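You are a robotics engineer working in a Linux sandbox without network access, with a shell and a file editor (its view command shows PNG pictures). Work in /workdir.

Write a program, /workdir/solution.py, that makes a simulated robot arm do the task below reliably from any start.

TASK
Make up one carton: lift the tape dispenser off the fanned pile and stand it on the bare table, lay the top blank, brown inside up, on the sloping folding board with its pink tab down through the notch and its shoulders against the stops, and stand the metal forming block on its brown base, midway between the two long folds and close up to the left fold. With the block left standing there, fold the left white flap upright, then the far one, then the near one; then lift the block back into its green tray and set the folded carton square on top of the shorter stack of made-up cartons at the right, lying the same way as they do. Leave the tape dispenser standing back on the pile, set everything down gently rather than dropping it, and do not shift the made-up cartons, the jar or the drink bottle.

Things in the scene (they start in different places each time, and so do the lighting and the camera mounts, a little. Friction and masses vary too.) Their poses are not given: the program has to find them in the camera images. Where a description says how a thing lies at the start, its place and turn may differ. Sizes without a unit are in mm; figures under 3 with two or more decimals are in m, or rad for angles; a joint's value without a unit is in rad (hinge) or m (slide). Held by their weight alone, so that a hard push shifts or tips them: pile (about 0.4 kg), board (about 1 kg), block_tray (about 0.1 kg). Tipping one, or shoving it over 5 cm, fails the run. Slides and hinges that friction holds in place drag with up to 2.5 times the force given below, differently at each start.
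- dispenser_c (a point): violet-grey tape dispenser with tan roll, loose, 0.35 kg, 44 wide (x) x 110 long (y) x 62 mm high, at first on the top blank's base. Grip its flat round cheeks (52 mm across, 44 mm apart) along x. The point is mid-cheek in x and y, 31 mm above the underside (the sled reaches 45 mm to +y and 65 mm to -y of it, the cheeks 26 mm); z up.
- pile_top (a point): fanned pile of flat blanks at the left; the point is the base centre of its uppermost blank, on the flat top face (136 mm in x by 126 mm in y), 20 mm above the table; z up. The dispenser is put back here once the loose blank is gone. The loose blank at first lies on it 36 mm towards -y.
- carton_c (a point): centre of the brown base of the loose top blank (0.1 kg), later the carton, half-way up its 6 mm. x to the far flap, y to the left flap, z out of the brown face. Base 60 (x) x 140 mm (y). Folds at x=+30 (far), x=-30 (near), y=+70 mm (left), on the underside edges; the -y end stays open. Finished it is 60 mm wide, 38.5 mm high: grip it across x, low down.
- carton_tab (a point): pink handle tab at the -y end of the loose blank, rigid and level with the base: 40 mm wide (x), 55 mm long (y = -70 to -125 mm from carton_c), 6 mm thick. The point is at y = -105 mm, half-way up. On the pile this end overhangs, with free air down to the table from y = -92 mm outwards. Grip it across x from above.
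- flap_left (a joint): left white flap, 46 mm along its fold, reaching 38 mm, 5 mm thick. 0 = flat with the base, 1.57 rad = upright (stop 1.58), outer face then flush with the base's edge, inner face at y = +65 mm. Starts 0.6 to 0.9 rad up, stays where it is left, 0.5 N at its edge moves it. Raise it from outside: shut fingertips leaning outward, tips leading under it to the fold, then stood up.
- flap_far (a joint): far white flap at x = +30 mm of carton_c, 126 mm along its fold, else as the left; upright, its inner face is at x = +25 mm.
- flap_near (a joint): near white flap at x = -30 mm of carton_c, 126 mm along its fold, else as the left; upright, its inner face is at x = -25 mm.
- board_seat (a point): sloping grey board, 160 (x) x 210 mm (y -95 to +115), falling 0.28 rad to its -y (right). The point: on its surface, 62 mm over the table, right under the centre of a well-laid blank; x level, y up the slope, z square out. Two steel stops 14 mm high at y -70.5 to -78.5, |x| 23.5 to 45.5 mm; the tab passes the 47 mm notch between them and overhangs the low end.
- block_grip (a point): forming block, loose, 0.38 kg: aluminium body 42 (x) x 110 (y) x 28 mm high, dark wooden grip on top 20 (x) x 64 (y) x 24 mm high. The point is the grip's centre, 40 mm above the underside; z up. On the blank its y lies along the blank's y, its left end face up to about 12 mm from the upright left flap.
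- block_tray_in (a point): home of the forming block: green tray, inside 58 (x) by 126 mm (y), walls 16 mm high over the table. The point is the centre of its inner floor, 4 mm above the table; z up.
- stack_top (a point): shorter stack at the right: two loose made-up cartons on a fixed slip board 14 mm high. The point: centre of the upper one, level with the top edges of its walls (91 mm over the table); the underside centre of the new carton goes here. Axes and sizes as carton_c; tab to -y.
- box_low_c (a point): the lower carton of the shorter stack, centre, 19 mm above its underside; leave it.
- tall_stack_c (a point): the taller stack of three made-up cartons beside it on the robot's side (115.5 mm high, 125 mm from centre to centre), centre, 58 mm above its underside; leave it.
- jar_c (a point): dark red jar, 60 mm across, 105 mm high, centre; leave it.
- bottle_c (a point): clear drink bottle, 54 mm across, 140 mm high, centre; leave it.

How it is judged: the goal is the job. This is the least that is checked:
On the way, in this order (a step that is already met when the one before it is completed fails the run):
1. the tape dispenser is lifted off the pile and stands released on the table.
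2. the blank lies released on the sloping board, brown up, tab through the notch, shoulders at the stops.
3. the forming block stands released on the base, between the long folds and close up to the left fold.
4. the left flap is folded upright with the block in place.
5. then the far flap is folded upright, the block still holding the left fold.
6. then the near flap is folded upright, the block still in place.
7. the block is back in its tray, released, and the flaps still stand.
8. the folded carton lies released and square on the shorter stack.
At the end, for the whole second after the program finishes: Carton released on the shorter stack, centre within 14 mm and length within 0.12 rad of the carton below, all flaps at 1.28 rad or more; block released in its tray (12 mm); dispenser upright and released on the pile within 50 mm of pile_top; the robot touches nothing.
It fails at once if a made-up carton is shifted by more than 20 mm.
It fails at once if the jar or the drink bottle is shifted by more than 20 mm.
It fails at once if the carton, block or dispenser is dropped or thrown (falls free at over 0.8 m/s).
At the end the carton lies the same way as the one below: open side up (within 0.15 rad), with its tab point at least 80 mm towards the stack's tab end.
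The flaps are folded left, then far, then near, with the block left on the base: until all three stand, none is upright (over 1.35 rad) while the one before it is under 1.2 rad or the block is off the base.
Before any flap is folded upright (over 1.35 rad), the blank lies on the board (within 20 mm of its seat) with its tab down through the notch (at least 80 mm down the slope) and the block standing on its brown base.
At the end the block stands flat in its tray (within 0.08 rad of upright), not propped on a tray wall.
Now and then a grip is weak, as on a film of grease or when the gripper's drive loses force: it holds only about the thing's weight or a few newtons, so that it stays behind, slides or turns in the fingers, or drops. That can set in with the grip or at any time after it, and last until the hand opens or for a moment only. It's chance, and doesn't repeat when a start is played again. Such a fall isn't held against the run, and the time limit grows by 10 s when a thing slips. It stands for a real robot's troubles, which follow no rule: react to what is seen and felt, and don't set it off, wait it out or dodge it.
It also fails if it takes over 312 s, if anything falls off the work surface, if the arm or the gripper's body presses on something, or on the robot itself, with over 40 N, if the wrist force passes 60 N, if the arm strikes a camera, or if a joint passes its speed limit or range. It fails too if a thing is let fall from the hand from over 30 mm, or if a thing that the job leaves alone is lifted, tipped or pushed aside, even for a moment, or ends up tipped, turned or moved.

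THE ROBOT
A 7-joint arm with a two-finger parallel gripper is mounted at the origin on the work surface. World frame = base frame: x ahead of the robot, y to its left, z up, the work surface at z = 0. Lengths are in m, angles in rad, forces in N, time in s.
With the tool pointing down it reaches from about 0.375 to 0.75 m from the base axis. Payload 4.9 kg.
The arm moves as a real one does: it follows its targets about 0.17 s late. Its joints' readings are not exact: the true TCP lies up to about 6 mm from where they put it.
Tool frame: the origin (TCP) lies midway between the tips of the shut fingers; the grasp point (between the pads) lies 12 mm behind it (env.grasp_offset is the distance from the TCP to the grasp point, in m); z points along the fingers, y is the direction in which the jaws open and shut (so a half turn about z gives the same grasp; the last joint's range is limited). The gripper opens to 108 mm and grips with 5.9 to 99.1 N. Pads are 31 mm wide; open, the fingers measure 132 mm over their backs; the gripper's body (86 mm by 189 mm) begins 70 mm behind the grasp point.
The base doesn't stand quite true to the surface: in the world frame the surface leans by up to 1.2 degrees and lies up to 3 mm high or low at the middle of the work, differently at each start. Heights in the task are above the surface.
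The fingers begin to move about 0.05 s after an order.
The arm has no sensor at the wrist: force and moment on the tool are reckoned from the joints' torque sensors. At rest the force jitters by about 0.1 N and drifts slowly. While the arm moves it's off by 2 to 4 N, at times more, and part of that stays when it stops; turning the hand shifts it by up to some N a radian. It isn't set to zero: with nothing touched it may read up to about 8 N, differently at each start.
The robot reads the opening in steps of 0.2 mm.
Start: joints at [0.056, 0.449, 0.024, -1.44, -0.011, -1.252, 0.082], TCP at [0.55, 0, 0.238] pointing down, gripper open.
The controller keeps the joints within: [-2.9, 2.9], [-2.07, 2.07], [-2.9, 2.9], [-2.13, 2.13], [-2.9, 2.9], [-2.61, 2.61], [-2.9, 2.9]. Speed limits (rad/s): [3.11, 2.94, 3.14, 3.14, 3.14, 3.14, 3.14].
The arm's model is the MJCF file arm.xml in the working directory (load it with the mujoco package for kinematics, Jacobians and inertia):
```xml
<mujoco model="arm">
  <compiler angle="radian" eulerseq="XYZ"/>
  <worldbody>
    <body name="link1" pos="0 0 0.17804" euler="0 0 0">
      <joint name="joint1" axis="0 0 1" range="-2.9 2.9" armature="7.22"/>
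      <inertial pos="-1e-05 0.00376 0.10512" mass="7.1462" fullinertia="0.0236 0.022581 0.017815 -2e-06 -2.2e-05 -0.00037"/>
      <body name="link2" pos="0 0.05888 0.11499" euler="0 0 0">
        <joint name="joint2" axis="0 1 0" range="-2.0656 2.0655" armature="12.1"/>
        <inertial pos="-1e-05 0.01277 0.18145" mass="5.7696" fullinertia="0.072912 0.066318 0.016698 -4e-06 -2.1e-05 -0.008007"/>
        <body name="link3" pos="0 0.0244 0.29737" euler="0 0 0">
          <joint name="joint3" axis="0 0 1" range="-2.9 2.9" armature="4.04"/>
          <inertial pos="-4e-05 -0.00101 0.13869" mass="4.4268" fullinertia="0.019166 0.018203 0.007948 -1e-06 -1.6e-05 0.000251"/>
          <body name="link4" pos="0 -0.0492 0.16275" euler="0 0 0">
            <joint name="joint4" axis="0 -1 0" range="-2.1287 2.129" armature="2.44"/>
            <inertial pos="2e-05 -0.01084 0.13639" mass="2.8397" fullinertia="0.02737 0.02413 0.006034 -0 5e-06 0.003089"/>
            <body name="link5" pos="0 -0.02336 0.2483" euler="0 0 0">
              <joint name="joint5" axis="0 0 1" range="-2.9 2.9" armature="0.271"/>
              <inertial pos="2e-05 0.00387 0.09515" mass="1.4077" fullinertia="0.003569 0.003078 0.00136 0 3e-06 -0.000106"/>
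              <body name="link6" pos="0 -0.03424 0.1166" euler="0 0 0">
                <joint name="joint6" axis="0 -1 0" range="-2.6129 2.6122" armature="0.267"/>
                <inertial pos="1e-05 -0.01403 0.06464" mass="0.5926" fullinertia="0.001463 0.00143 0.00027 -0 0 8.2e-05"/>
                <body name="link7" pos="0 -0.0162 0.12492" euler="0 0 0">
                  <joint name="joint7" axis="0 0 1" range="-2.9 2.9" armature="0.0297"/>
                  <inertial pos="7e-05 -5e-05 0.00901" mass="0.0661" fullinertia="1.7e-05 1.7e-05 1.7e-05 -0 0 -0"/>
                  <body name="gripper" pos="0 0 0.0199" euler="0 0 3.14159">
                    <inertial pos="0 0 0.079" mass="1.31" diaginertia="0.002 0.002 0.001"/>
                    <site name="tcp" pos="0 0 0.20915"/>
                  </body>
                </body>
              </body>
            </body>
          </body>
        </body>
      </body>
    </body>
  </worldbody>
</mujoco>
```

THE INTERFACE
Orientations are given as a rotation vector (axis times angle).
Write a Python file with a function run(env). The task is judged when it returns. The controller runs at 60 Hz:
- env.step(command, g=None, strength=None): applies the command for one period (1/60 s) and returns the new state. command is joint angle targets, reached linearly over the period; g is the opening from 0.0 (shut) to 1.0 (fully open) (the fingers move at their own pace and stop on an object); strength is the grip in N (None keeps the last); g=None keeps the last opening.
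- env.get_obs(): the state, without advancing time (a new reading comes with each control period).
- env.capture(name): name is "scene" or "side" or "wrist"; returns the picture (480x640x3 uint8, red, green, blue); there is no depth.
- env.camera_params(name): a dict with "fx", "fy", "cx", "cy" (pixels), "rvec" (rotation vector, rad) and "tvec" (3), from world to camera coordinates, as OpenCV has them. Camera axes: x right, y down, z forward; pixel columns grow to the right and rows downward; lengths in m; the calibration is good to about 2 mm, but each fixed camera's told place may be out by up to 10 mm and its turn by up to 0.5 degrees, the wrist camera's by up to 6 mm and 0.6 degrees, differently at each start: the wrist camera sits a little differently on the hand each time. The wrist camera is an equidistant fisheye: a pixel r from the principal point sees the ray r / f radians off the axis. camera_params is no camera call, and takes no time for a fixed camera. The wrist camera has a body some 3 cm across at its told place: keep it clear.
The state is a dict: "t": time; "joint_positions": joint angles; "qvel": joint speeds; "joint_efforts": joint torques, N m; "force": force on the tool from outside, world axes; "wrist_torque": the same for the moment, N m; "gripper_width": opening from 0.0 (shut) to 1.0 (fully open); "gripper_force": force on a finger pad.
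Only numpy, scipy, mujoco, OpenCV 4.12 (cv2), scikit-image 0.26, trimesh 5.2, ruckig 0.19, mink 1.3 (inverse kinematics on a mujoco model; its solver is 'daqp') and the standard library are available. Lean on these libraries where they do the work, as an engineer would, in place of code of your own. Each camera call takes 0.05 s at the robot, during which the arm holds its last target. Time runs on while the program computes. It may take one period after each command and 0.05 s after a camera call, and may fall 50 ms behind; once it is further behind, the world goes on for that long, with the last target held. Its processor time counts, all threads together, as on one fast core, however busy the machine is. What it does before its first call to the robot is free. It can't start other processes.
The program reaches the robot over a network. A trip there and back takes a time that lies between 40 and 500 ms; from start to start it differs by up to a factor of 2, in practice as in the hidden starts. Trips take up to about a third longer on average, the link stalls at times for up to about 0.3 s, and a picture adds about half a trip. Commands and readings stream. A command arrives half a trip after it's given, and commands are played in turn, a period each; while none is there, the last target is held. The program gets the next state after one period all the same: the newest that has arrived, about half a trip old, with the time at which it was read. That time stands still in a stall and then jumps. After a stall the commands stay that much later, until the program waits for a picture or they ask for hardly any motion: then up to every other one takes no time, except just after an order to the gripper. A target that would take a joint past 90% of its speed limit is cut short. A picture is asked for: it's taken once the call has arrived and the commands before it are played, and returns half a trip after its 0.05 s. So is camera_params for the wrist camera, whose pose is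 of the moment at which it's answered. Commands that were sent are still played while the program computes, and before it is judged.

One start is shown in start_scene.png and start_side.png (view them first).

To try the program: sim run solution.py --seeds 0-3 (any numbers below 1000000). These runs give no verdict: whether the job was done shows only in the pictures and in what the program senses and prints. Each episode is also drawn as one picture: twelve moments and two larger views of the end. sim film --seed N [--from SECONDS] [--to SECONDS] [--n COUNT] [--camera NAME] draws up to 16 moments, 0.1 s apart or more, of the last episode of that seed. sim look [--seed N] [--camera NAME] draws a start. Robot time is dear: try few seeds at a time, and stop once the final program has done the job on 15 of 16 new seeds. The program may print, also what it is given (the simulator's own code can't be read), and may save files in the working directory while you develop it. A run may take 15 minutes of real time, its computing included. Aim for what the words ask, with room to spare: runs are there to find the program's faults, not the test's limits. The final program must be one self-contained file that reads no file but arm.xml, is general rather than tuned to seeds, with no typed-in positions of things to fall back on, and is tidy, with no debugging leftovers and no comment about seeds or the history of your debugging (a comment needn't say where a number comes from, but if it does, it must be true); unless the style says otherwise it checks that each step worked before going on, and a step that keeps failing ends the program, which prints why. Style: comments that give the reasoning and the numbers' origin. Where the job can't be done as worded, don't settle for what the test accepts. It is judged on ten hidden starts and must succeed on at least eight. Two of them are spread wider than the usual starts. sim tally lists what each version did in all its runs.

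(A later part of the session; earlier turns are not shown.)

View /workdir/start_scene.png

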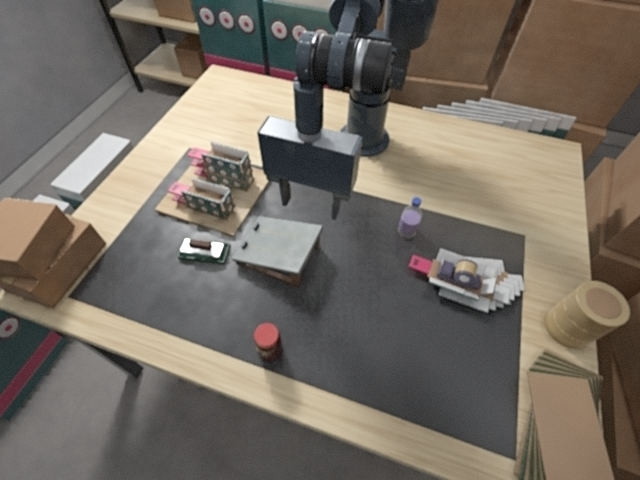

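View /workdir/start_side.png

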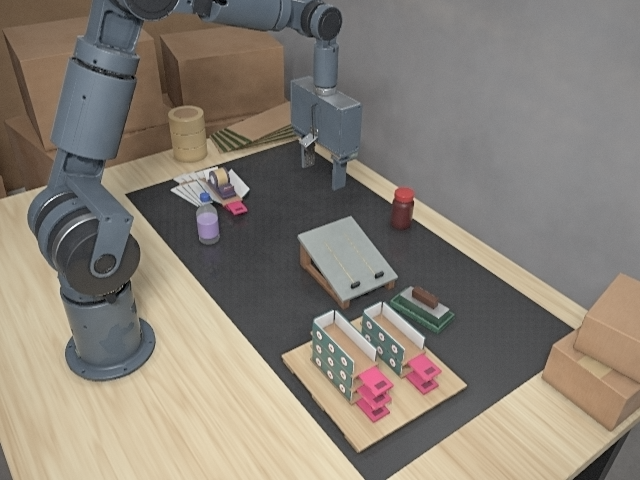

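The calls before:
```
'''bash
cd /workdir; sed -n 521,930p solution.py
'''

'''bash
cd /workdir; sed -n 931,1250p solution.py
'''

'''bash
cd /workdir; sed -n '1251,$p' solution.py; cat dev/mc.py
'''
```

```text
    before, top, after = (response[np.arange(len(peak)), peak + k] for k in (-1, 0, 1))
    fraction = 0.5 * (before - after) / np.minimum(before - 2 * top + after, -1e-6)
    pixels = pixels + (stations[peak] + 0.5 * fraction)[:, None] * normals
    return Match(edges["point"], pixels, normals, (top > 1.5) & (np.abs(fraction) < 3))


def stillness(before, after):
    """Share of the edges in one picture that are at the same pixels in another."""
    same = np.linalg.norm(before.pixels - after.pixels, axis=1) < 0.8
    return np.sum(same & before.found & after.found) / max(np.sum(before.found), 1)


# How far a fit may move a thing along and about its own axes (mm, rad).
RESTING = np.array([30, 30, 0.3, 0.002, 0.002, 0.5])
GRASPED = np.array([1, 2, 0.5, 0.005, 0.005, 0.01])   # as the shutting fingers move it
HELD = np.array([0.5, 30, 15, 0.3, 0.005, 0.01])    # sliding and turning between the pads
FREE = np.array([30, 30, 15, 0.3, 0.3, 0.5])


def fit(rig, things, others=(), freedom=RESTING, reaches=(8, 4, 2.5), calibrate=False,
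        first_matches=None):
    """Move things, and if asked the rig's errors, until the outlines lie on the pictures' edges.

    Edges are sought anew within each of `reaches`, unless given for the first round.
    Returns for each thing the share of its visible outline that then has an edge under it.
    """
    pairs = [(thing, view) for thing in things for view in thing.views]
    starts = [thing.pose for thing in things]
    unknowns = np.zeros(6 * len(things))
    if calibrate:
        unknowns = np.r_[unknowns, rig.errors / rig.SPREAD]

    def misfits(unknowns):
        for index, thing in enumerate(things):
            thing.pose = starts[index] @ nudge(unknowns[6 * index:6 * index + 6] * freedom)
        if calibrate:
            rig.set_errors(unknowns[6 * len(things):] * rig.SPREAD)
        return [found.misfit(rig, inv(rig.camera(view)) @ thing.pose)
                for found, (thing, view) in zip(matches, pairs)]

    def residuals(unknowns):
        # Cauchy loss for the edges, some of which are wrong; plain squares for the priors.
        misfit = np.concatenate(misfits(unknowns))
        return np.r_[np.sign(misfit) * softness * np.sqrt(np.log1p((misfit / softness) ** 2)),
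                     unknowns]

    for reach in reaches:
        matches = first_matches or [match(rig, view, thing, reach, [*things, *others])
                                    for thing, view in pairs]
        first_matches, softness = None, reach / 3
        unknowns = least_squares(residuals, unknowns, ftol=1e-3, max_nfev=10, x_scale=10.0).x
    hits, sought = dict.fromkeys(things, 0), dict.fromkeys(things, 0)
    for misfit, found, (thing, _) in zip(misfits(unknowns), matches, pairs):
        hits[thing] += np.sum(np.abs(misfit) < 1.5)
        sought[thing] += max(len(found.points), len(thing.edges) / 4)
    return [hits[thing] / sought[thing] for thing in things]


def flap_angles(rig, view, blank, others):
    """Angle of each flap whose rim shows: the one that puts the rim on a white-to-teal edge."""
    to_camera = inv(rig.camera(view)) @ blank.pose
    angles, result = np.arange(0.05, 1.7, 0.015), {}
    for name in HINGES:
        rims = np.concatenate([flap_rim(name, angle) for angle in angles])
        inside, outside = (
            cv2.remap(view.smooth, pixels[None].astype(np.float32), None, cv2.INTER_LINEAR)[0]
            for side in (-1.4 * MM, 1.4 * MM)
            for pixels in [rig.pixels(apply(to_camera, rims["point"] + side * rims["out"]))])
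        seen = in_sight(rig, view, apply(blank.pose, rims["point"]), others)
        steps = np.median(((inside - outside) * seen[:, None]).reshape(len(angles), -1, 3), axis=1)
        sharpness = steps @ WHITE_TO_TEAL * (steps @ PINK > 2)
        peaks = find_peaks(sharpness, height=max(10, 0.6 * sharpness.max()), distance=6)[0]
        # The white dots printed on the outer face make such edges too: the rim is innermost.
        if len(peaks):
            result[name] = min(angles[peaks[-1]], UPRIGHT)
    return result


def lids(image, camera, to_rays, paint, height, diameter):
    """Places, in the arm's work area, of patches of paint that are the size of a round lid."""
    count, labels, stats, _ = cv2.connectedComponentsWithStats(
        paint_mask(image, paint).astype(np.uint8))
    found = []
    for label in np.argsort(-stats[1:, cv2.CC_STAT_AREA])[:12] + 1:
        patch = land(camera, to_rays(np.argwhere(labels == label)[:, ::-1]), height * MM)[:, :2]
        x, y = patch.mean(axis=0)
        if len(patch) > 12 and 0.15 < x < 1.0 and abs(y) < 0.6:
            # A disc's diameter is four standard deviations of its points.
            width = 4 * np.sqrt(max(np.linalg.eigvalsh(np.cov(patch.T))[0], 0)) / MM
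            if 0.5 * diameter < width < 1.5 * diameter:
                found.append(np.array([x, y]))
    return found


# -------------------------------------------------------------------- motion

DOWN = turn(x=np.pi)                # tool pointing down, camera to +x, jaws along y
ACROSS = turn(z=np.pi / 2) @ DOWN   # tool pointing down, camera to +y, jaws along x
FAST, CARRY, SLOW = 350, 250, 60    # mm/s


class OutOfReach(Failure):
    """A move was refused before it began."""


class Arm:
    """Straight-line moves of the tool, the gripper and the senses."""

    def __init__(self, env):
        self.env = env
        self.state = env.get_obs()
        self.target = np.array(self.state["joint_positions"])
        self.strength = None    # a new grip (N), to go out with the next command
        self.rig = Rig(self.target, env.camera_params("wrist"))
        model = self.rig.model
        self.solver = mink.Configuration(model)
        self.goal = mink.FrameTask("tcp", "site", position_cost=1.0, orientation_cost=0.4)
        # Prescribing joint 3 gives each tool pose one arm posture, elbow up, so that the
        # arm's errors are the same when it looks and when it works.
        self.elbow = mink.PostureTask(model, cost=[0, 0, 0.02, 0, 0, 0, 0])
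        self.home = self.target.copy()
        self.limits = [mink.ConfigurationLimit(model, min_distance_from_limits=0.04)]

    @property
    def pose(self):
        return self.rig.tool(self.target)

    @property
    def reading(self):
        """The tool's pose by the newest joint readings, which trail the targets."""
        return self.rig.tool(self.state["joint_positions"])

    @property
    def opening(self):
        return self.state["gripper_width"] * OPENING

    def solve(self, pose, joints):
        """Joint targets for a tool pose, starting from nearby ones; None if out of reach."""
        self.solver.update(joints + self.rig.joint_errors)
        self.goal.set_target(mink.SE3.from_matrix(inv(self.rig.base) @ pose))
        # The elbow's range keeps the wrist 0.42 m from the shoulder. Swinging it sideways
        # by up to 1 rad lets the wrist come to 0.37 m (lengths and figures from arm.xml).
        span = np.linalg.norm((pose @ shift(z=-354))[:3, 3] - (0, 0, 0.293))
        self.elbow.set_target(-np.clip((0.47 - span) / 0.1, 0, 1) ** 1.5 * np.eye(7)[2])
        for _ in range(14):
            step = mink.solve_ik(self.solver, [self.goal, self.elbow], 1.0, "daqp",
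                                 damping=1e-5, limits=self.limits)
            self.solver.integrate_inplace(step, min(1.0, 0.4 / (np.abs(step).max() + 1e-9)))
            if np.linalg.norm(self.goal.compute_error(self.solver)) < 5e-5:
                return self.solver.q - self.rig.joint_errors
        return None

    def reaches(self, *poses):
        """Whether all of these poses are within the joints' ranges."""
        joints = self.home.copy()
        joints[0] = np.arctan2(poses[0][1, 3], poses[0][0, 3])
        joints[6] = np.clip(joints[0] - heading(poses[0]), -2.8, 2.8)
        for pose in poses:
            joints = self.solve(pose, joints)
            if joints is None:
                return False
        return True

    def step(self, opening=None):
        self.state = self.env.step(self.target, opening, self.strength)
        self.strength = None

    def move(self, *poses, speed=FAST, until=None):
        """Go through the poses in one sweep. Stops and returns True once `until()` holds."""
        # The path is measured in seconds at full speed: `speed` for the tool, 1.3 rad/s
        # for its turning at the fastest pace, and half their limit for the joints.
        turning = 1.3 * np.sqrt(speed / FAST)
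        clock, path, here = [0.0], [self.target], self.pose
        for pose in poses:
            length, angle = np.linalg.norm(offset(here, pose).reshape(2, 3), axis=1)
            angle = max(angle, abs(heading(pose) - heading(here)))
            count = int(max(length / 20, angle / 0.1)) + 1
            for index in range(1, count + 1):
                joints = self.solve(blend(here, pose, index / count), path[-1])
                if joints is None:
                    raise OutOfReach("a move leads out of the arm's reach")
                clock.append(clock[-1] + max(length / speed / count, angle / turning / count,
                                             np.abs(joints - path[-1]).max() / 1.5, 1e-4))
                path.append(joints)
            here = pose
        spline = PchipInterpolator(clock, path)     # smooth, and never overshoots a waypoint
        order, profile = ruckig.InputParameter(1), ruckig.Trajectory(1)
        order.target_position = [clock[-1]]
        order.max_velocity, order.max_acceleration, order.max_jerk = [1.0], [4.0], [30.0]
        ruckig.Ruckig(1).calculate(order, profile)
        for time in np.arange(PERIOD, profile.duration + PERIOD, PERIOD):
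            self.target = spline(profile.at_time(min(time, profile.duration))[0][0])
            self.step()
            if until is not None and until():
                return True
        return False

    def settle(self):
        """Wait until the readings, however late they come, show the arm at its target."""
        for _ in range(90):
            self.step()
            if np.abs(self.state["joint_positions"] - self.target).max() < 5e-4:
                return

    def force(self, readings=8):
        """Force on the tool at rest, averaged against its jitter."""
        self.settle()
        total = np.zeros(3)
        for _ in range(readings):
            self.step()
            total += self.state["force"]
        return total / readings

    def touch(self, *poses, force=4.0, speed=4, rest=None):
        """Creep through poses until something pushes back with a force (N); True if it did.

        The arm is about 14 N/mm stiff (measured) and runs on for its lag, hence the low speed.
        `rest` is the force reading that counts as no touch; by default, the present one.
        """
        against = self.pose[:3, 3] - poses[-1][:3, 3]
        against /= np.linalg.norm(against) + 1e-9
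        if rest is None:
            rest = self.force()
        felt = self.move(*poses, speed=speed,
                         until=lambda: (self.state["force"] - rest) @ against > force)
        if felt:
            # Going back to where the arm was when it felt the touch takes the pressure off.
            self.move(self.reading, speed=SLOW)
        return felt

    def jaws(self, opening, wait=True):
        """Order an opening (mm) and wait until the fingers have reached it or stopped."""
        self.step(opening / OPENING)
        start = last = self.opening
        ordered = changed = self.state["t"]
        while wait and abs(self.opening - opening) > 1:
            self.step()
            if abs(self.opening - last) > 0.3:
                last, changed = self.opening, self.state["t"]
            # An order shows in the readings within a second, even over a slow link.
            under_way = abs(last - start) > 1 or self.state["t"] > ordered + 1.0
            if under_way and self.state["t"] > changed + 0.25:
                return

    def look(self):
        self.settle()
        image = self.env.capture("wrist")
        self.step()
        return View(image, np.array(self.state["joint_positions"]), self.opening)


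# ------------------------------------------------------------------- the job

TABLE = np.eye(4)
TABLE_TOP = Thing("table", None, [box((0, 1500), (-900, 900), (-100, 0))], {}, TABLE)
SAFE_HEIGHT = 165       # mm: the fingertips pass over the tallest thing, the 140 mm bottle
GOOD_FIT = 0.65         # share of an outline that must lie on edges
ATTEMPTS = 7            # weak grips can come several in a row
# Paint, height of the middle and diameter (mm) of the lids, measured.
JAR_LID, BOTTLE_CAP = ("red", 100, 60), ("blue", 135, 27)


class Slip(Exception):
    """A thing is not, or no longer, held as it should be."""


@dataclass
class Grip:
    """How to hold a thing."""
    poses: list         # of the tool in the thing's frame, best first
    width: float        # mm between the pads when they hold it
    opening: float      # mm between them on the way in and out
    strength: float     # N


@dataclass
class Load:
    """A thing in the hand. A hold is the tool's pose in the thing's frame."""
    thing: Thing
    grip: Grip
    hold: np.ndarray
    view: View                  # taken when the fingers had shut ...
    grasped_at: np.ndarray      # ... with the thing at this pose


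def pivoted(hold, angle):
    """A hold after the thing has turned between the pads, about the grasp point."""
    return hold @ shift(z=-10) @ turn(y=angle) @ shift(z=10)


def grip_poses(y, z, depth, leans, rolls=(0,)):
    """Jaws across x and the tips `depth` past the point (0, y, z), camera to +y or else to -y.

    The hand leans towards +y and rolls towards +x by each of the given angles.
    """
    return [shift(0, y, z) @ turn(y=roll) @ turn(x=-lean) @ turn(z=flip) @ ACROSS @ shift(z=depth)
            for flip in (0, np.pi) for roll in rolls for lean in leans]


# The strengths (N) are about ten times the weights: at 25 N the block was seen to creep.
# Pads on the middle of the cheeks, opened little so as to stay off the blank's raised flaps.
DISPENSER_GRIP = Grip(grip_poses(-6, 36, 12, (0, 0.2, -0.2, 0.4, -0.4)), 44, 58, 35)
# Far enough out on the tab that the tips, which reach below it, miss the board's low end. The
# hand leans or rolls when the tab lies close to the board's high end or to the bottle. A fallen
# blank is taken with the very tips. The grip is firm, as the weight hangs 110 mm away.
TAB_GRIP = Grip(grip_poses(-116, 3, 7, (0.1, 0.2, 0.3, 0.4, 0.5, 0.6, 0.68, -0.1, -0.3))
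                + grip_poses(-116, 3, 8, (0.1, 0.3, 0.5, -0.15), rolls=(0.25, -0.25))
                + grip_poses(-100, 3, 1.7, (0,)) + grip_poses(-103, 3, -1.5, (0.2,)), 40, 58, 45)
# The block is taken deep on its grip, but out of the carton with the tips 3 mm over the flaps.
BLOCK_GRIP = Grip(grip_poses(0, 43, 11, (0, -0.15, 0.15)), 20, 36, 40)
HIGH_BLOCK_GRIP = Grip(grip_poses(0, 47, 11.5, (0, -0.1, 0.1)), 20, 36, 40)
# The tips reach to 2 mm above the underside, so that the base takes the squeeze.
CARTON_GRIP = Grip(grip_poses(-6, 13.5, 11.5, (0,)), 60, 84, 18)


def near(pose, radius):
    """A sieve for search(): places within `radius` mm of a pose, seen from above."""
    return lambda places: np.linalg.norm(places[:, :2] - pose[:2, 3], axis=1) < radius * MM


def lies_at(thing, pose, x, y, yaw):
    """Whether a thing lies flat at a pose, within limits in mm and rad."""
    return bool(np.all(np.abs(offset(pose, thing.pose)) < (x, y, 4, 0.06, 0.08, yaw)))


def middle_of(thing):
    corners = np.concatenate(thing.boxes)
    return thing.pose @ shift(*(corners.min(axis=0) + corners.max(axis=0)) / 2 / MM)


def at_height(pose, height):
    return shift(z=height - pose[2, 3] / MM) @ pose


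def arch(start, end, height):
    """Poses up from one pose, across at a height (mm) and down to another, corners rounded."""
    tops = at_height(start, height), at_height(end, height)
    span = np.linalg.norm(offset(*tops)[:3]) + 1e-6
    halves = []
    for foot, top, across in ((start, tops[0], tops[1]), (end, tops[1], tops[0])):
        below = at_height(foot, max(foot[2, 3] / MM, height - 25))
        beside = blend(top, across, min(0.4, 25 / span))
        halves.append([blend(blend(below, top, share), blend(top, beside, share), share)
                       for share in np.linspace(0.2, 1, 5)])
    middle = [blend(halves[0][-1], halves[1][-1], share) for share in np.linspace(0.1, 0.9, 9)]
    return halves[0] + middle + halves[1][::-1] + [end]


def fold_path(hinge, start, lean, face, thickness):
    """Tool poses that carry a flap's free edge along its arc, from the angle `start` to upright.

    `face` is the tool's pose as seen from the lower edge of the finger face that pushes.
    That face leans outward at first, its tip under the flap, and stands up along with it.
    As it follows the arc nothing has to slide, so friction cannot jam the flap.
    """
    def lead_at(angle, leaning):
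        """How far the tip may lead the flap's edge with its heel 2.5 mm above the board."""
        return (FLAP_REACH * np.sin(angle) - 2.5 - thickness * np.sin(leaning)) / np.cos(leaning)

    poses = []
    for angle in np.linspace(max(start - 0.2, 0), UPRIGHT, 14):
        leaning = lean * np.clip((1.45 - angle) / 0.9, 0, 1)
        lead = min(14, lead_at(start, lean), lead_at(angle, leaning))
        poses.append(hinge @ shift(FLAP_REACH * np.cos(angle), 0, FLAP_REACH * np.sin(angle))
                     @ turn(y=leaning) @ shift(z=-lead) @ face)
    return poses


class Job:
    def __init__(self, env):
        self.env = env
        self.arm = Arm(env)
        self.rig = self.arm.rig
        self.board, self.tray, self.block = make_board(), make_tray(), make_block()
        self.dispenser, self.stacks = make_dispenser(), make_both_stacks()
        self.blank, self.stack = Blank("blank", 0.75), Blank("shorter stack", UPRIGHT)
        # The fan's spread around pile_top is measured.
        self.pile = Thing("pile", None, [box((-110, 80), (-70, 150), (-20, 0)),
                                         box((-25, 25), (-126, -70), (-20, 0))], {})
        self.jar = make_round("jar", (30, 105))
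        self.bottle = make_round("bottle", (27, 115), (16, 140))    # the neck is measured

    def others(self, *left_out):
        """The things whose places are known, apart from some."""
        things = (self.board, self.tray, self.block, self.dispenser, self.stacks, self.blank,
                  self.pile, self.jar, self.bottle, Thing("slope", None, SLOPE, {}, self.seat))
        return [thing for thing in things if thing.pose is not None and thing not in left_out]

    @property
    def seat(self):
        return self.board.pose @ SEAT

    # ---- getting about and looking

    def travel(self, goal):
        """Take the empty hand to a pose: straight if there is room, else over everything."""
        here = self.arm.pose
        hand = box_points(finger_boxes(self.arm.opening) + finger_boxes(OPENING) + BODY, 25 * MM)
        swept = np.concatenate([apply(blend(here, goal, share), hand)
                                for share in np.linspace(0, 1, 16)])
        if clearance(swept, self.others()) > 20:
            self.arm.move(goal)
            return
        for pose in (here, goal):
            if pose[2, 3] / MM < SAFE_HEIGHT:
                self.arm.move(at_height(pose, SAFE_HEIGHT))
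        self.arm.move(goal)

    def view(self, target, yaw, distance=300, slant=(0, 0), row=170):
        """Picture a place from a distance (mm), with the hand turned by `yaw` and slanted.
```

```text

        The place appears at the given pixel row; the fingertips begin at row 260.
        """
        ray = self.rig.rays(np.array([[self.rig.centre[0], row]]))[0]
        outward = target[:2, 3] / np.linalg.norm(target[:2, 3])
        # At the ends of the arm's reach, a view from a little off to the side will do.
        for turn_back, aside in itertools.product((1, 0.7, 0), (0, 40, -40, 80, -80, 130, -130)):
            pose = (shift(*aside * outward) @ shift(*target[:3, 3] / MM) @ turn(*slant)
                    @ turn(z=yaw * turn_back) @ DOWN
                    @ shift(*-apply(self.rig.mount, ray * distance * MM) / MM))
            if self.arm.reaches(pose, at_height(pose, SAFE_HEIGHT)):
                hand = box_points(finger_boxes(self.arm.opening) + BODY, 20 * MM)
                while clearance(apply(pose, hand), self.others()) < 25:
                    pose = shift(z=10) @ pose
                with contextlib.suppress(OutOfReach):
                    self.travel(pose)
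                    return self.arm.look()
        raise Failure("there is no place within reach to look from")

    def spot(self, thing, view, support, allowed, **options):
        """Search a view for a thing and fit it there. Returns the quality of the fit."""
        quality, best = 0.0, thing.pose
        thing.views = [view]
        for thing.pose in search(self.rig, view, thing, support, allowed):
            if quality < 0.95 and (share := self.refine(thing, **options)) > quality:
                quality, best = share, thing.pose
        thing.pose = best
        return quality

    def refine(self, thing, **options):
        screens = [other for other in (self.board, self.block, self.dispenser)
                   if other.pose is not None]
        return fit(self.rig, [thing], screens, **options)[0]

    def close_up(self, thing, middle, support):
        """Fix a roughly known thing from above; against glare, retry from other sides."""
        rough = thing.pose
        for yaw, slant in ((np.pi / 2, (0, 0)), (np.pi / 2, (-0.3, 0)), (0, (0, 0.25))):
            view = self.view(rough @ middle, yaw, 340, slant, row=160)
            if self.spot(thing, view, support, near(rough, 60)) > GOOD_FIT:
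                return view
        raise Failure(f"the {thing.name} cannot be made out")

    def calibrate(self, overview):
        """Turn and slant the hand over the board, to tell the camera's errors from the arm's."""
        rig, board = self.rig, self.board
        views, matches = [], []
        for shot in (None, (0, 300, (-0.2, 0.3), 200), (-np.pi / 2, 330), (np.pi / 2, 330)):
            view = overview if shot is None else self.view(self.seat, *shot)
            # Uncalibrated views can disagree by 20 mm, so the board is found anew in each.
            rough = board.pose
            if self.spot(board, view, TABLE, near(rough, 60), freedom=FREE) > GOOD_FIT:
                views.append(view)
                matches.append(match(rig, view, board, 3))
            board.pose = rough
        board.views = views
        if len(views) < 3:
            raise Failure("the board cannot be made out")
        if fit(rig, [board], reaches=(30, 6, 3), calibrate=True, first_matches=matches)[0] < 0.8:
            raise Failure("the views of the board disagree, so the camera is not calibrated")

    def survey(self):
        """Find everything, and calibrate arm and camera on what is seen."""
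        arm, rig, board = self.arm, self.rig, self.board
        arm.jaws(0, wait=False)
        # From this high the fisheye takes in the whole of the arm's reach.
        arm.move(shift(480, 0, 420) @ DOWN)
        overview = arm.look()
        self.find_bystanders(overview)
        for thing, height, allowed in (
                (board, 0, None), (self.tray, 0, None),
                (self.dispenser, 26, lambda places: places[:, 1] > board.pose[1, 3]),
                (self.stacks, 52.5, lambda places: places[:, 1] < board.pose[1, 3])):
            poses = search(rig, overview, thing, shift(z=height), allowed)
            if not poses:
                raise Failure(f"the {thing.name} cannot be found")
            thing.pose = poses[0]

        self.calibrate(overview)

        between = self.view(self.stacks.pose @ shift(0, -25, 38), 1.0, 440, (0, 0.15))
        poses = search(rig, between, self.stacks, shift(z=52.5), near(self.stacks.pose, 200))
        self.stacks.pose = poses[0] if poses else self.stacks.pose
        self.stack.pose = self.stacks.pose
        self.close_up(self.stack, shift(0, -25, 20), shift(z=52.5))
        self.stack.views.append(between)

        view = self.close_up(self.tray, TABLE, TABLE)
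        if self.spot(self.block, view, shift(z=4), near(self.tray.pose, 30)) < GOOD_FIT:
            self.block.pose = self.tray.pose
            self.close_up(self.block, TABLE, shift(z=4))
        self.tray.views.append(overview)
        # This view has the hand's attitude for the work on the board.
        board.views.append(self.view(self.seat, np.pi / 2, slant=(0.28, 0), row=210))

        view = self.close_up(self.dispenser, shift(y=-30), shift(z=26))
        if self.spot(self.blank, view, shift(z=20), near(self.dispenser.pose, 60)) < GOOD_FIT:
            self.blank.pose = self.dispenser.pose
            view = self.close_up(self.blank, shift(y=-30), shift(z=20))
        self.blank.bend(flap_angles(rig, view, self.blank, [self.dispenser]))

        things = [board, self.stack, self.tray, self.block, self.blank, self.dispenser]
        for thing, quality in zip(things, fit(rig, things, reaches=(6, 3), calibrate=True)):
            if quality < GOOD_FIT / 2:
                raise Failure(f"the views of the {thing.name} disagree")
        self.stacks.pose = self.stack.pose
        self.pile.pose = self.blank.pose @ shift(y=36)
        self.face_left(self.tray)
        self.face_left(self.block)

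        # The fixed cameras can be 20 mm out: too much where the hand must work close by.
        work = np.array([pose[:3, 3] for pose in
                         (self.blank.pose, self.blank.pose @ shift(y=-115), self.seat)])
        for thing, lid, radius in ((self.bottle, BOTTLE_CAP, 190), (self.jar, JAR_LID, 230)):
            if near(thing.pose, radius)(work).any():
                view = self.view(thing.pose @ shift(z=lid[1]), np.pi / 2)
                for place in lids(view.image, rig.camera(view), rig.rays, *lid):
                    if near(thing.pose, 50)(place[None])[0]:
                        thing.pose = shift(*place / MM)

    def face_left(self, thing):
        """Tray and block look the same turned by half a turn: take y to be their left end."""
        if thing in (self.tray, self.block) and thing.pose[1, 1] < 0:
            thing.pose = thing.pose @ turn(z=np.pi)

    def find_bystanders(self, overview):
        """Place jar and bottle by their lids, where the most cameras agree on seeing them."""
        sources = [(overview.image, self.rig.camera(overview), self.rig.rays)]
        for name in ("scene", "side"):
            told = self.env.camera_params(name)

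            def rays(pixels, told=told):
                return np.c_[(pixels - (told["cx"], told["cy"])) / (told["fx"], told["fy"]),
                             np.ones(len(pixels))]
            sources.append((self.env.capture(name), camera_pose(told), rays))
        for thing, lid in ((self.jar, JAR_LID), (self.bottle, BOTTLE_CAP)):
            sightings = [lids(*source, *lid) for source in sources]
            places = [place for seen in sightings for place in seen]
            if not places:
                raise Failure(f"the {thing.name} cannot be found")
            votes = [sum(any(np.linalg.norm(other - place) < 60 * MM for other in seen)
                         for seen in sightings) for place in places]
            thing.pose = shift(*places[np.argmax(votes)] / MM)

    def inspect(self, thing, yaw=np.pi / 2, least=0.75):
        """Measure a released thing where it should rest, and look around if it does not."""
        expected = thing.pose
        square_on = np.cross((0, 0, 1), expected[:3, 2])[:2]
        thing.views = [self.view(middle_of(thing), yaw + np.clip(heading(expected), -0.3, 0.3),
                                 300, np.clip(square_on, -0.3, 0.3))]
        if self.refine(thing, reaches=(10, 5, 2.5)) < least:
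            thing.pose = expected
            self.recover(thing)
        self.face_left(thing)
        if thing is self.blank:
            self.measure_flaps(yaw)

    def measure_flaps(self, yaw):
        """Read the flaps from the blank's last view, and from others if a rim does not show."""
        blank = self.blank
        angles = flap_angles(self.rig, blank.views[-1], blank, [self.block])
        for name in HINGES.keys() - angles.keys():
            view = self.view(blank.pose @ HINGES[name] @ shift(x=30), yaw, 280, row=150)
            angles = flap_angles(self.rig, view, blank, [self.block]) | angles
        blank.bend(angles)

    def recover(self, thing):
        """Find a thing that has slipped or fallen, on whatever it may have come to rest."""
        last = thing.pose
        supports = [(last, last, 60), (TABLE, last, 300), (self.seat, self.seat, 130),
                    (self.pile.pose, self.pile.pose, 150)]
        self.arm.jaws(OPENING, wait=False)      # which gets the fingers out of the picture
        for distance, slant in ((400, (0.1, 0)), (480, (-0.3, 0)), (480, (0.3, 0.2))):
            view = self.view(at_height(last, 40), np.pi / 2, distance, slant)
            finds = []
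            for support, centre, radius in supports:
                quality = self.spot(thing, view, support, near(centre, radius), freedom=FREE)
                sunk_in = clearance(apply(thing.pose, np.array([[0, 0, 20 * MM]])),
                                    [self.stacks, self.board, TABLE_TOP]) < 0
                # A fit inside the stacks is one of the made-up cartons.
                if quality > 0.4 and not sunk_in:
                    finds.append((quality, thing.pose))
            if not finds:
                continue
            # Views from both sides give its height and slant, should it be propped up.
            thing.pose = max(finds, key=lambda find: find[0])[1]
            thing.views = [view]
            for side in (-0.15, 0.3):
                thing.views.append(self.view(middle_of(thing), np.pi / 2, 320, (0.1, side)))
                quality = self.refine(thing, freedom=FREE, reaches=(16, 10, 5, 2.5))
            if quality > 0.7:
                self.bed_down(thing)
                return
        raise Failure(f"the {thing.name} is lost, or lies so that it cannot be gripped")

    def bed_down(self, thing):
        """A thing seen to lie all but flat on a known surface is fitted as lying on it."""
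        surfaces = [TABLE, self.tray.pose @ shift(z=4), self.pile.pose, self.seat,
                    self.stack.pose @ STACK_TOP, self.blank.pose @ shift(z=6)]
        gaps = [np.abs(offset(surface, thing.pose)[2:5] / (3.5, 0.04, 0.05)).max()
                for surface in surfaces]
        if min(gaps) < 1:
            surface = surfaces[np.argmin(gaps)]
            x, y, *_, yaw = offset(surface, thing.pose)
            thing.pose = surface @ shift(x, y) @ turn(z=yaw)
            self.refine(thing, reaches=(4, 2.5))

    # ---- moving things

    def choose(self, thing, grip, goal):
        """The first way to hold a thing that leaves room at both ends, else the roomiest.

        Ways with the camera at the left come first, as it then sees most of a held blank.
        """
        hand = np.r_[box_points(BODY), box_points(finger_boxes(grip.opening), 8 * MM)]
        tips = hand[:, 2] > -40 * MM    # these are meant to come close to things
        hard = self.others(thing, self.blank) + [TABLE_TOP]
        best, most = None, 0.0
        for hold in sorted(grip.poses, key=lambda hold: (thing.pose @ hold)[1, 0] < 0):
            ends = [thing.pose @ hold, goal @ hold]
            if all(self.arm.reaches(pose @ shift(z=8), pose @ shift(z=-70))
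                   and clearance(apply(pose, hand[tips]), hard) > 0.5 for pose in ends):
                swept = [apply(shift(z=up) @ pose @ shift(z=-back), hand[~tips]) for pose in ends
                         for back, up in ((0, 0), (22, 0), (45, 0), (70, 0), (45, 25))]
                room = clearance(np.concatenate(swept), self.others(thing))
                if room > 15:
                    return hold
                if room > most + 2:
                    best, most = hold, room
        if best is None:
            raise Failure(f"there is no room to grip the {thing.name}")
        return best

    def grasp(self, thing, grip, hold):
        arm = self.arm
        pose = thing.pose @ hold
        arm.strength = grip.strength
        arm.jaws(grip.opening, wait=False)
        self.travel(pose @ shift(z=-70))
        arm.jaws(grip.opening)
        arm.move(pose, speed=2 * SLOW)
        arm.settle()
        arm.jaws(0)
        thing.views = [arm.look()]
        fit(self.rig, [thing], freedom=GRASPED, reaches=(4, 2.5))
        return Load(thing, grip, hold, thing.views[0], thing.pose)

    def holds(self, load):
        return abs(self.arm.opening - load.grip.width) < 4

    def weak(self, load):
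        """A sound grip reads within 1% of its order (measured)."""
        return self.arm.state["gripper_force"] < 0.96 * load.grip.strength

    def check_grip(self, load):
        """While the thing can still go straight back, any doubt is a reason to grip anew."""
        if not self.holds(load):
            raise Slip("it is not between the fingers")
        if self.weak(load):
            raise Slip("the fingers have lost force")

    def keep_grip(self, load):
        """Under way there is nowhere to put the thing: if the grip fades, squeeze and go on."""
        if not self.holds(load):
            raise Slip("it has fallen from the fingers")
        if self.weak(load):
            self.arm.strength = 2 * load.grip.strength

    def see_hold(self, load):
        """The hold as the camera sees it now; None if it has changed beyond telling."""
        thing, rig = load.thing, self.rig
        # Thing and camera move together, so the picture is read as if taken at the grasp.
        view = replace(load.view, image=self.arm.look().image)
        tool = rig.tool(view.joints)
        thing.pose = load.grasped_at
        still = stillness(*(match(rig, shot, thing, 2.5, any_colour=True)
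                            for shot in (load.view, view)))
        # Light and background change on the way, which alone can cost 40% of the edges.
        if still > 0.6:
            return load.hold

        def fitted(shot, angle, slid):
            thing.pose = tool @ inv(pivoted(inv(load.grasped_at) @ tool, angle) @ shift(z=-slid))
            thing.views = [shot]
            return fit(rig, [thing], freedom=HELD, reaches=(12, 6, 3))[0], thing.pose

        quality, first = fitted(load.view, 0, 0)
        if quality < 0.5:
            return load.hold    # too little of it shows to judge by
        fits = []
        for guess in itertools.product((0, 0.25, -0.25, 0.5, -0.5, 0.8, -0.8, 1.1, -1.1), (0, 8)):
            fits.append(fitted(view, *guess))
            if fits[-1][0] > 0.8:
                break
        quality, pose = max(fits, key=lambda found: found[0])
        if quality < 0.5:
            return None
        # Half a thing in one picture fits with a bias of some mm; the first picture has it too.
        bias = inv(load.grasped_at) @ first
        hold = inv(pose) @ load.grasped_at @ load.hold
        # Only as much of a change is believed as shows both with and without that bias.
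        change = np.median([np.zeros(6), offset(load.hold, hold), offset(load.hold, bias @ hold)],
                           axis=0)
        return load.hold @ nudge(change)

    def check_hold(self, load, slack):
        """See that the thing has moved less than `slack` mm in the fingers. Returns its sag."""
        hold = self.see_hold(load)
        if hold is None:
            raise Slip("it is not seen in the fingers as it was")
        corners = box_points(load.thing.boxes, 1.0)
        moves = (apply(load.hold @ inv(hold), corners) - corners) / MM
        if np.abs(moves).max() > slack:
            raise Slip(f"it has moved {np.abs(moves).max():.0f} mm in the fingers")
        return max(0, -moves[:, 2].min())

    def carry(self, load, goal, until):
        """Take a held thing to a tool pose, as low as what lies between allows."""
        here, others = self.arm.pose, self.others(load.thing)
        points = np.r_[apply(inv(load.hold), box_points(load.thing.boxes, 20 * MM)),
```

```text
                       box_points(finger_boxes(load.grip.width) + BODY, 25 * MM)]

        def room(poses):
            return clearance(np.concatenate([apply(pose, points) for pose in poses]), others)

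        wanted = min(15, room([here, goal]) - 1)
        for extra in range(0, 200, 10):
            path = arch(here, goal, max(here[2, 3], goal[2, 3]) / MM + extra)
            if room(path) > wanted:
                break
        self.arm.move(*path, speed=CARRY, until=until)

    def deliver(self, load, goal, slide):
        """Lift a gripped thing, take it to a pose and lower it until it is felt to rest."""
        arm, hold, grasp = self.arm, load.hold, self.arm.pose
        self.check_grip(load)
        arm.move(grasp @ shift(z=-15), speed=SLOW, until=lambda: self.check_grip(load))
        self.check_hold(load, slack=5)
        self.check_grip(load)

        # Back out the way the hand came in, until the thing is clear of flaps and stops.
        arm.move(grasp @ shift(z=-42), speed=CARRY, until=lambda: self.check_grip(load))
        self.carry(load, goal @ shift(0, slide, 26) @ hold, lambda: self.keep_grip(load))
        # Here the background is new and the fit less sure; a small sag only costs a longer creep.
        sag = self.check_hold(load, slack=7 if slide else 13)
        self.keep_grip(load)

        arm.move(goal @ shift(0, slide, 4 + sag) @ hold, speed=SLOW)
        arm.touch(goal @ shift(0, slide, -7) @ hold)
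        if slide:
            # Lifted by a millimetre, it meets the stops and no friction on the way.
            arm.move(arm.pose @ inv(hold) @ shift(z=1.2) @ hold, speed=SLOW)
            arm.touch(arm.pose @ inv(hold) @ shift(y=-slide - 1.5) @ hold, force=3)

    def rescue(self, load, place):
        """Lay a thing that has slipped, but is still held, down at a place."""
        arm, planned = self.arm, load.hold
        hold = self.see_hold(load)
        load.hold = planned if hold is None else hold
        # The hand keeps its planned lean. The thing lands on its lowest edge, the foot, and
        # turns back in the fingers as the hand swings down about that edge.
        droop = offset(planned, load.hold)[4]
        level = pivoted(load.hold, -droop)
        corners = box_points(load.thing.boxes, 1.0)
        foot = corners[np.argmin(apply(level @ inv(load.hold), corners)[:, 2])]
        path = []
        for angle in np.linspace(droop, 0, 8):
            turned = level @ inv(pivoted(level, angle))
            drift, sag = foot[1] - apply(turned, foot)[1], apply(turned, corners)[:, 2].min()
            path.append(place @ shift(0, drift / MM, 12 - sag / MM) @ level)
        if np.linalg.norm(offset(path[0], arm.pose)[:2]) > 25:
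            self.carry(load, place @ shift(z=25) @ inv(place) @ path[0],
                       lambda: not self.holds(load))
        if not self.holds(load):
            return
        path = [pose for pose in path if offset(place, pose)[2] < offset(place, arm.pose)[2]]
        rest = arm.force()
        arm.strength = 12     # lets it turn between the pads
        if not (path and arm.touch(*path, force=7, speed=20, rest=rest)):
            arm.touch(place @ shift(z=-6) @ level, force=7, rest=rest)

    def transfer(self, thing, grip, base, place, limits, slide=0):
        """Move a thing to a place in the frame of `base`, over again until it is seen there.

        `limits` are as for lies_at(). With `slide`, the thing touches down that many mm
        towards +y and is then drawn into place.
        """
        arm = self.arm
        for _ in range(ATTEMPTS):
            origin, goal = thing.pose, base.pose @ place
            load = self.grasp(thing, grip, self.choose(thing, grip, goal))
            slipped, expected = False, goal
            try:
                self.deliver(load, goal, slide)
            except Slip as slip:
                print(f"the {thing.name} slipped: {slip}")
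                slipped, now = True, arm.reading @ inv(load.hold)
                expected = min(origin, goal @ shift(y=slide),
                               key=lambda pose: np.linalg.norm(offset(pose, now)[:2]))
                if self.holds(load):
                    self.rescue(load, expected)
                elif np.linalg.norm(offset(expected, now)[:2]) > 30:
                    expected = shift(*now[:2, 3] / MM) @ turn(z=heading(now))
            thing.pose = expected
            arm.jaws(grip.opening)
            arm.move(arm.pose @ shift(z=-60), speed=2 * SLOW)
            self.inspect(thing, least=0.85 if slipped else 0.75)
            fell = not lies_at(thing, expected, 8, 8, 0.1)
            if fell and base in (self.board, self.blank, self.tray):
                self.inspect(base, least=0.5)       # the fall may have knocked it aside
            if lies_at(thing, base.pose @ place, *limits):
                return
        raise Failure(f"the {thing.name} is not in place after {ATTEMPTS} attempts")

    def parking_place(self):
        """The nearest bare place for the dispenser that is out of the way of the later work."""
        footprint = box_points([box((-45, 45), (-65, 45), (10, 10))], 20 * MM)
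        ways = self.blank.pose[:2, 3] + np.outer(np.linspace(0, 1, 8),
                                                 (self.seat - self.blank.pose)[:2, 3])
        # Further left lies the clutter at the table's edge, so that side comes last.
        steps = sorted(itertools.product(range(-300, 301, 20), repeat=2),
                       key=lambda step: np.hypot(*step) + 300 * (step[1] > 40))
        for step in steps:
            place = shift(*self.dispenser.pose[:2, 3] / MM + step) @ turn(z=heading(self.pile.pose))
            points = apply(place, footprint)
            if (0.42 < np.linalg.norm(place[:2, 3]) < 0.75
                    and np.linalg.norm(ways - place[:2, 3], axis=1).min() > 0.11
                    and clearance(points, self.others(self.dispenser)) > 10
                    and clearance(points, [self.board, self.jar, self.bottle, self.stacks]) > 70
                    and self.arm.reaches(place @ DISPENSER_GRIP.poses[0],
                                         place @ shift(z=SAFE_HEIGHT) @ ACROSS)):
                return place
        raise Failure("there is no bare place for the dispenser")

    # ---- folding

    def plan_fold(self, name):
        """Opening and path for a fold, with as much lean as reach and room allow."""
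        hinge = self.blank.pose @ HINGES[name] @ shift(x=-0.5)
        angle = self.blank.flaps[name]
        # Shut, the fingers push with their side; the camera faces away from the base.
        side = shift(x=PAD) @ turn(z=np.pi * (name == "near")) @ DOWN
        ways = [(0, side, 2 * PAD, lean) for lean in (0.35, 0.25, 0.15, 0.0)]
        # The elbow cannot bend enough to bring the hand behind a flap that is close to the
        # base. Then the open hand stands over the carton and draws it up with one pad.
        pad = shift(x=-OPENING / 2) @ turn(z=np.pi * (name == "near")) @ ACROSS
        if name != "left":
            ways[3:3] = [(OPENING, pad, FINGER, lean) for lean in (0.2, 0.1, 0.0)]
        for opening, face, thickness, lean in ways:
            if lean and FLAP_REACH * np.sin(angle) - thickness * np.sin(lean) < 10:
                continue    # leaning, the tip would not get under so low a flap
            path = fold_path(hinge, min(angle, 1.1), lean, face, thickness)
            path.insert(0, hinge @ shift(x=4) @ inv(hinge) @ path[0])
            way_in = [hinge @ shift(z=up) @ inv(hinge) @ path[0] for up in (70, 35)]
            hand = box_points(BODY + finger_boxes(opening))
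            swept = np.concatenate([apply(pose, hand[hand[:, 2] < -65 * MM])
                                    for pose in way_in + path[::2]])
            if self.arm.reaches(*way_in, *path) and clearance(swept, self.others()) > 8:
                return opening, path
        raise Failure(f"the {name} flap is out of reach")

    def fold(self, name):
        arm = self.arm
        for _ in range(ATTEMPTS):
            opening, path = self.plan_fold(name)
            hinge = self.blank.pose @ HINGES[name]
            up, back = (hinge @ step @ inv(hinge) for step in (shift(z=70), shift(x=5)))
            arm.jaws(opening, wait=False)
            self.travel(up @ path[0])
            arm.jaws(opening)
            arm.move(path[0], speed=2 * SLOW)
            arm.move(*path[1:], speed=30)
            arm.settle()
            arm.move(back @ path[-1], speed=SLOW)
            arm.move(up @ back @ path[-1], speed=CARRY)
            self.blank.bend(self.blank.known | {name: UPRIGHT})
            self.inspect(self.blank, heading(arm.pose) - heading(self.blank.pose))
            if self.stands(name):
                return
        raise Failure(f"the {name} flap does not stand after {ATTEMPTS} attempts")

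    def stands(self, name):
        # 1.45 rad leaves the flap's edge within 5 mm of dead upright.
        return self.blank.known.get(name, 0) > 1.45

    # ---- the whole

    def run(self):
        dispenser, blank, block = self.dispenser, self.blank, self.block
        self.survey()
        self.transfer(dispenser, DISPENSER_GRIP, TABLE_TOP, self.parking_place(), (20, 20, 0.4))
        # The stops begin 0.5 mm below a centred blank; the notch leaves the tab 3.5 mm a side.
        self.transfer(blank, TAB_GRIP, self.board, SEAT @ shift(y=-0.5), (3.5, 2, 0.04), slide=3)

        # 5 mm from the left flap once that is upright, and 4 mm from each of the others.
        on_base = shift(0, 5, 6)
        self.transfer(block, BLOCK_GRIP, blank, on_base, (2, 4, 0.03))
        for name in ("left", "far", "near"):
            self.fold(name)
            block.views = blank.views[-1:]
            if self.refine(block) < GOOD_FIT:
                self.inspect(block)
            if not lies_at(block, blank.pose @ on_base, 5, 7, 0.1):
                raise Failure(f"the block has shifted while the {name} flap was folded")
        self.inspect(block)
        self.transfer(block, HIGH_BLOCK_GRIP, self.tray, shift(z=4), (8, 8, 0.15))

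        self.inspect(blank)
        for name in HINGES:
            if not self.stands(name):
                self.fold(name)
        # The carton rests on the 5 mm walls of the one below.
        self.transfer(blank, CARTON_GRIP, self.stack, STACK_TOP, (4, 7, 0.06))
        if min(blank.flaps.values()) < 1.35:
            raise Failure("a flap was bent open on the way to the stack")

        self.inspect(dispenser)
        self.transfer(dispenser, DISPENSER_GRIP, self.pile, shift(y=5), (20, 20, 0.5))


def run(env):
    try:
        Job(env).run()
        print("done: the carton is made up and stacked")
    except Failure as failure:
        print(f"stopped: {failure}")
import sys;sys.path[:0]=['.','dev']
from v import *
import collections,time
D,_=pickle.load(open('d/p1_147702.pkl','rb'))
class Env:
    def __init__(s):s.q=D[2]['q'];s.g=1;s.t=0;s.J=None;s.low=1e9;s.n=0;s.vmax=0
    def get_obs(s):return dict(t=s.t,joint_positions=s.q,gripper_width=s.g,gripper_force=50,force=np.zeros(3))
    def step(s,q,g=None,strength=None):
        s.vmax=max(s.vmax,abs(q-s.q).max()*60);s.q=q;s.t+=1/60;s.g=s.g if g is None else g;s.n+=1
        if s.J and s.n%6==0:
            J=s.J;T=J.rig.tool(q);c=min(clearance(apply(T,BP),J.others()),clearance(apply(T,box_points(finger_boxes(s.g*108),.02)),[J.jar,J.bottle]))
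            if c<s.low:s.low=c;s.at=s.stage
        return s.get_obs()
    def camera_params(s,n):return D[2]['c']
    def capture(s,n):return D[2]['im']
BP=box_points(BODY,.02);log=[]
S.print=lambda *a:log.append(a)
S.fit=lambda *a,**k:[1.0];S.flap_angles=lambda r,v,b,o:dict(b.flaps)
S.lids=lambda *a:[];Job.survey=lambda s:None;Job.check_grip=Job.keep_grip=lambda s,l:None;Job.check_hold=lambda s,l,slack:0
for n in('transfer','fold'):
    def w(s,a,*b,m=getattr(Job,n),n=n,**k):s.env.stage=n+' '+getattr(a,'name',str(a)[:9]);return m(s,a,*b,**k)
    setattr(Job,n,w)
rng=np.random.default_rng(int(sys.argv[1]));W=float(sys.argv[2]);U=lambda c,h:c+h*W*rng.uniform(-1,1);C=collections.Counter()
while sum(C.values())<int(sys.argv[3]):
    env=Env();J=Job(env);P=lambda x,y,z,a=0:shift(x,y,z)@turn(z=a)
    J.board.pose=P(U(510,90),U(20,85),0,U(0,.17));J.tray.pose=P(U(630,80),U(-165,70),0,U(0,.2));J.block.pose=J.tray.pose@shift(z=4)
    J.blank.pose=P(U(500,80),U(335,100),20,U(0,.32));J.pile.pose=J.blank.pose@shift(y=36);J.dispenser.pose=J.blank.pose@shift(0,15,6)
    J.stack.pose=J.stacks.pose=P(U(510,25),U(-360,30),52.5,U(0,.1));J.jar.pose=P(U(800,55),U(70,80),0);J.bottle.pose=P(U(330,55),U(235,45),0)
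    J.blank.bend({n:rng.uniform(.6,.9) for n in HINGES});sl=J.others()[-1]
    G=[[J.board,sl],[J.tray],[J.blank,J.pile],[J.stacks],[J.jar],[J.bottle]]
    if any(clearance(np.concatenate([apply(t.pose,box_points(t.boxes)) for t in a]),b)<(5 if (i,j)==(0,2) else 20) for (i,a),(j,b) in itertools.combinations(enumerate(G),2)):continue
    desc=' '.join('%s(%.0f %.0f %.2f)'%(t.name,*t.pose[:2,3]*1000,heading(t.pose)) for t in (J.board,J.tray,J.blank,J.jar,J.bottle))
    env.J=J;env.stage='';log.clear()
    try:J.run();r='ok'
    except Failure as f:r=str(f)+' '+env.stage
    C[r]+=1
    if r!='ok' or env.low<6 or env.vmax>2.5:print(r,'low %.0f %s v %.1f t %.0f'%(env.low,env.at,env.vmax,env.t) if env.n else '',desc,flush=True)
print(C)
```

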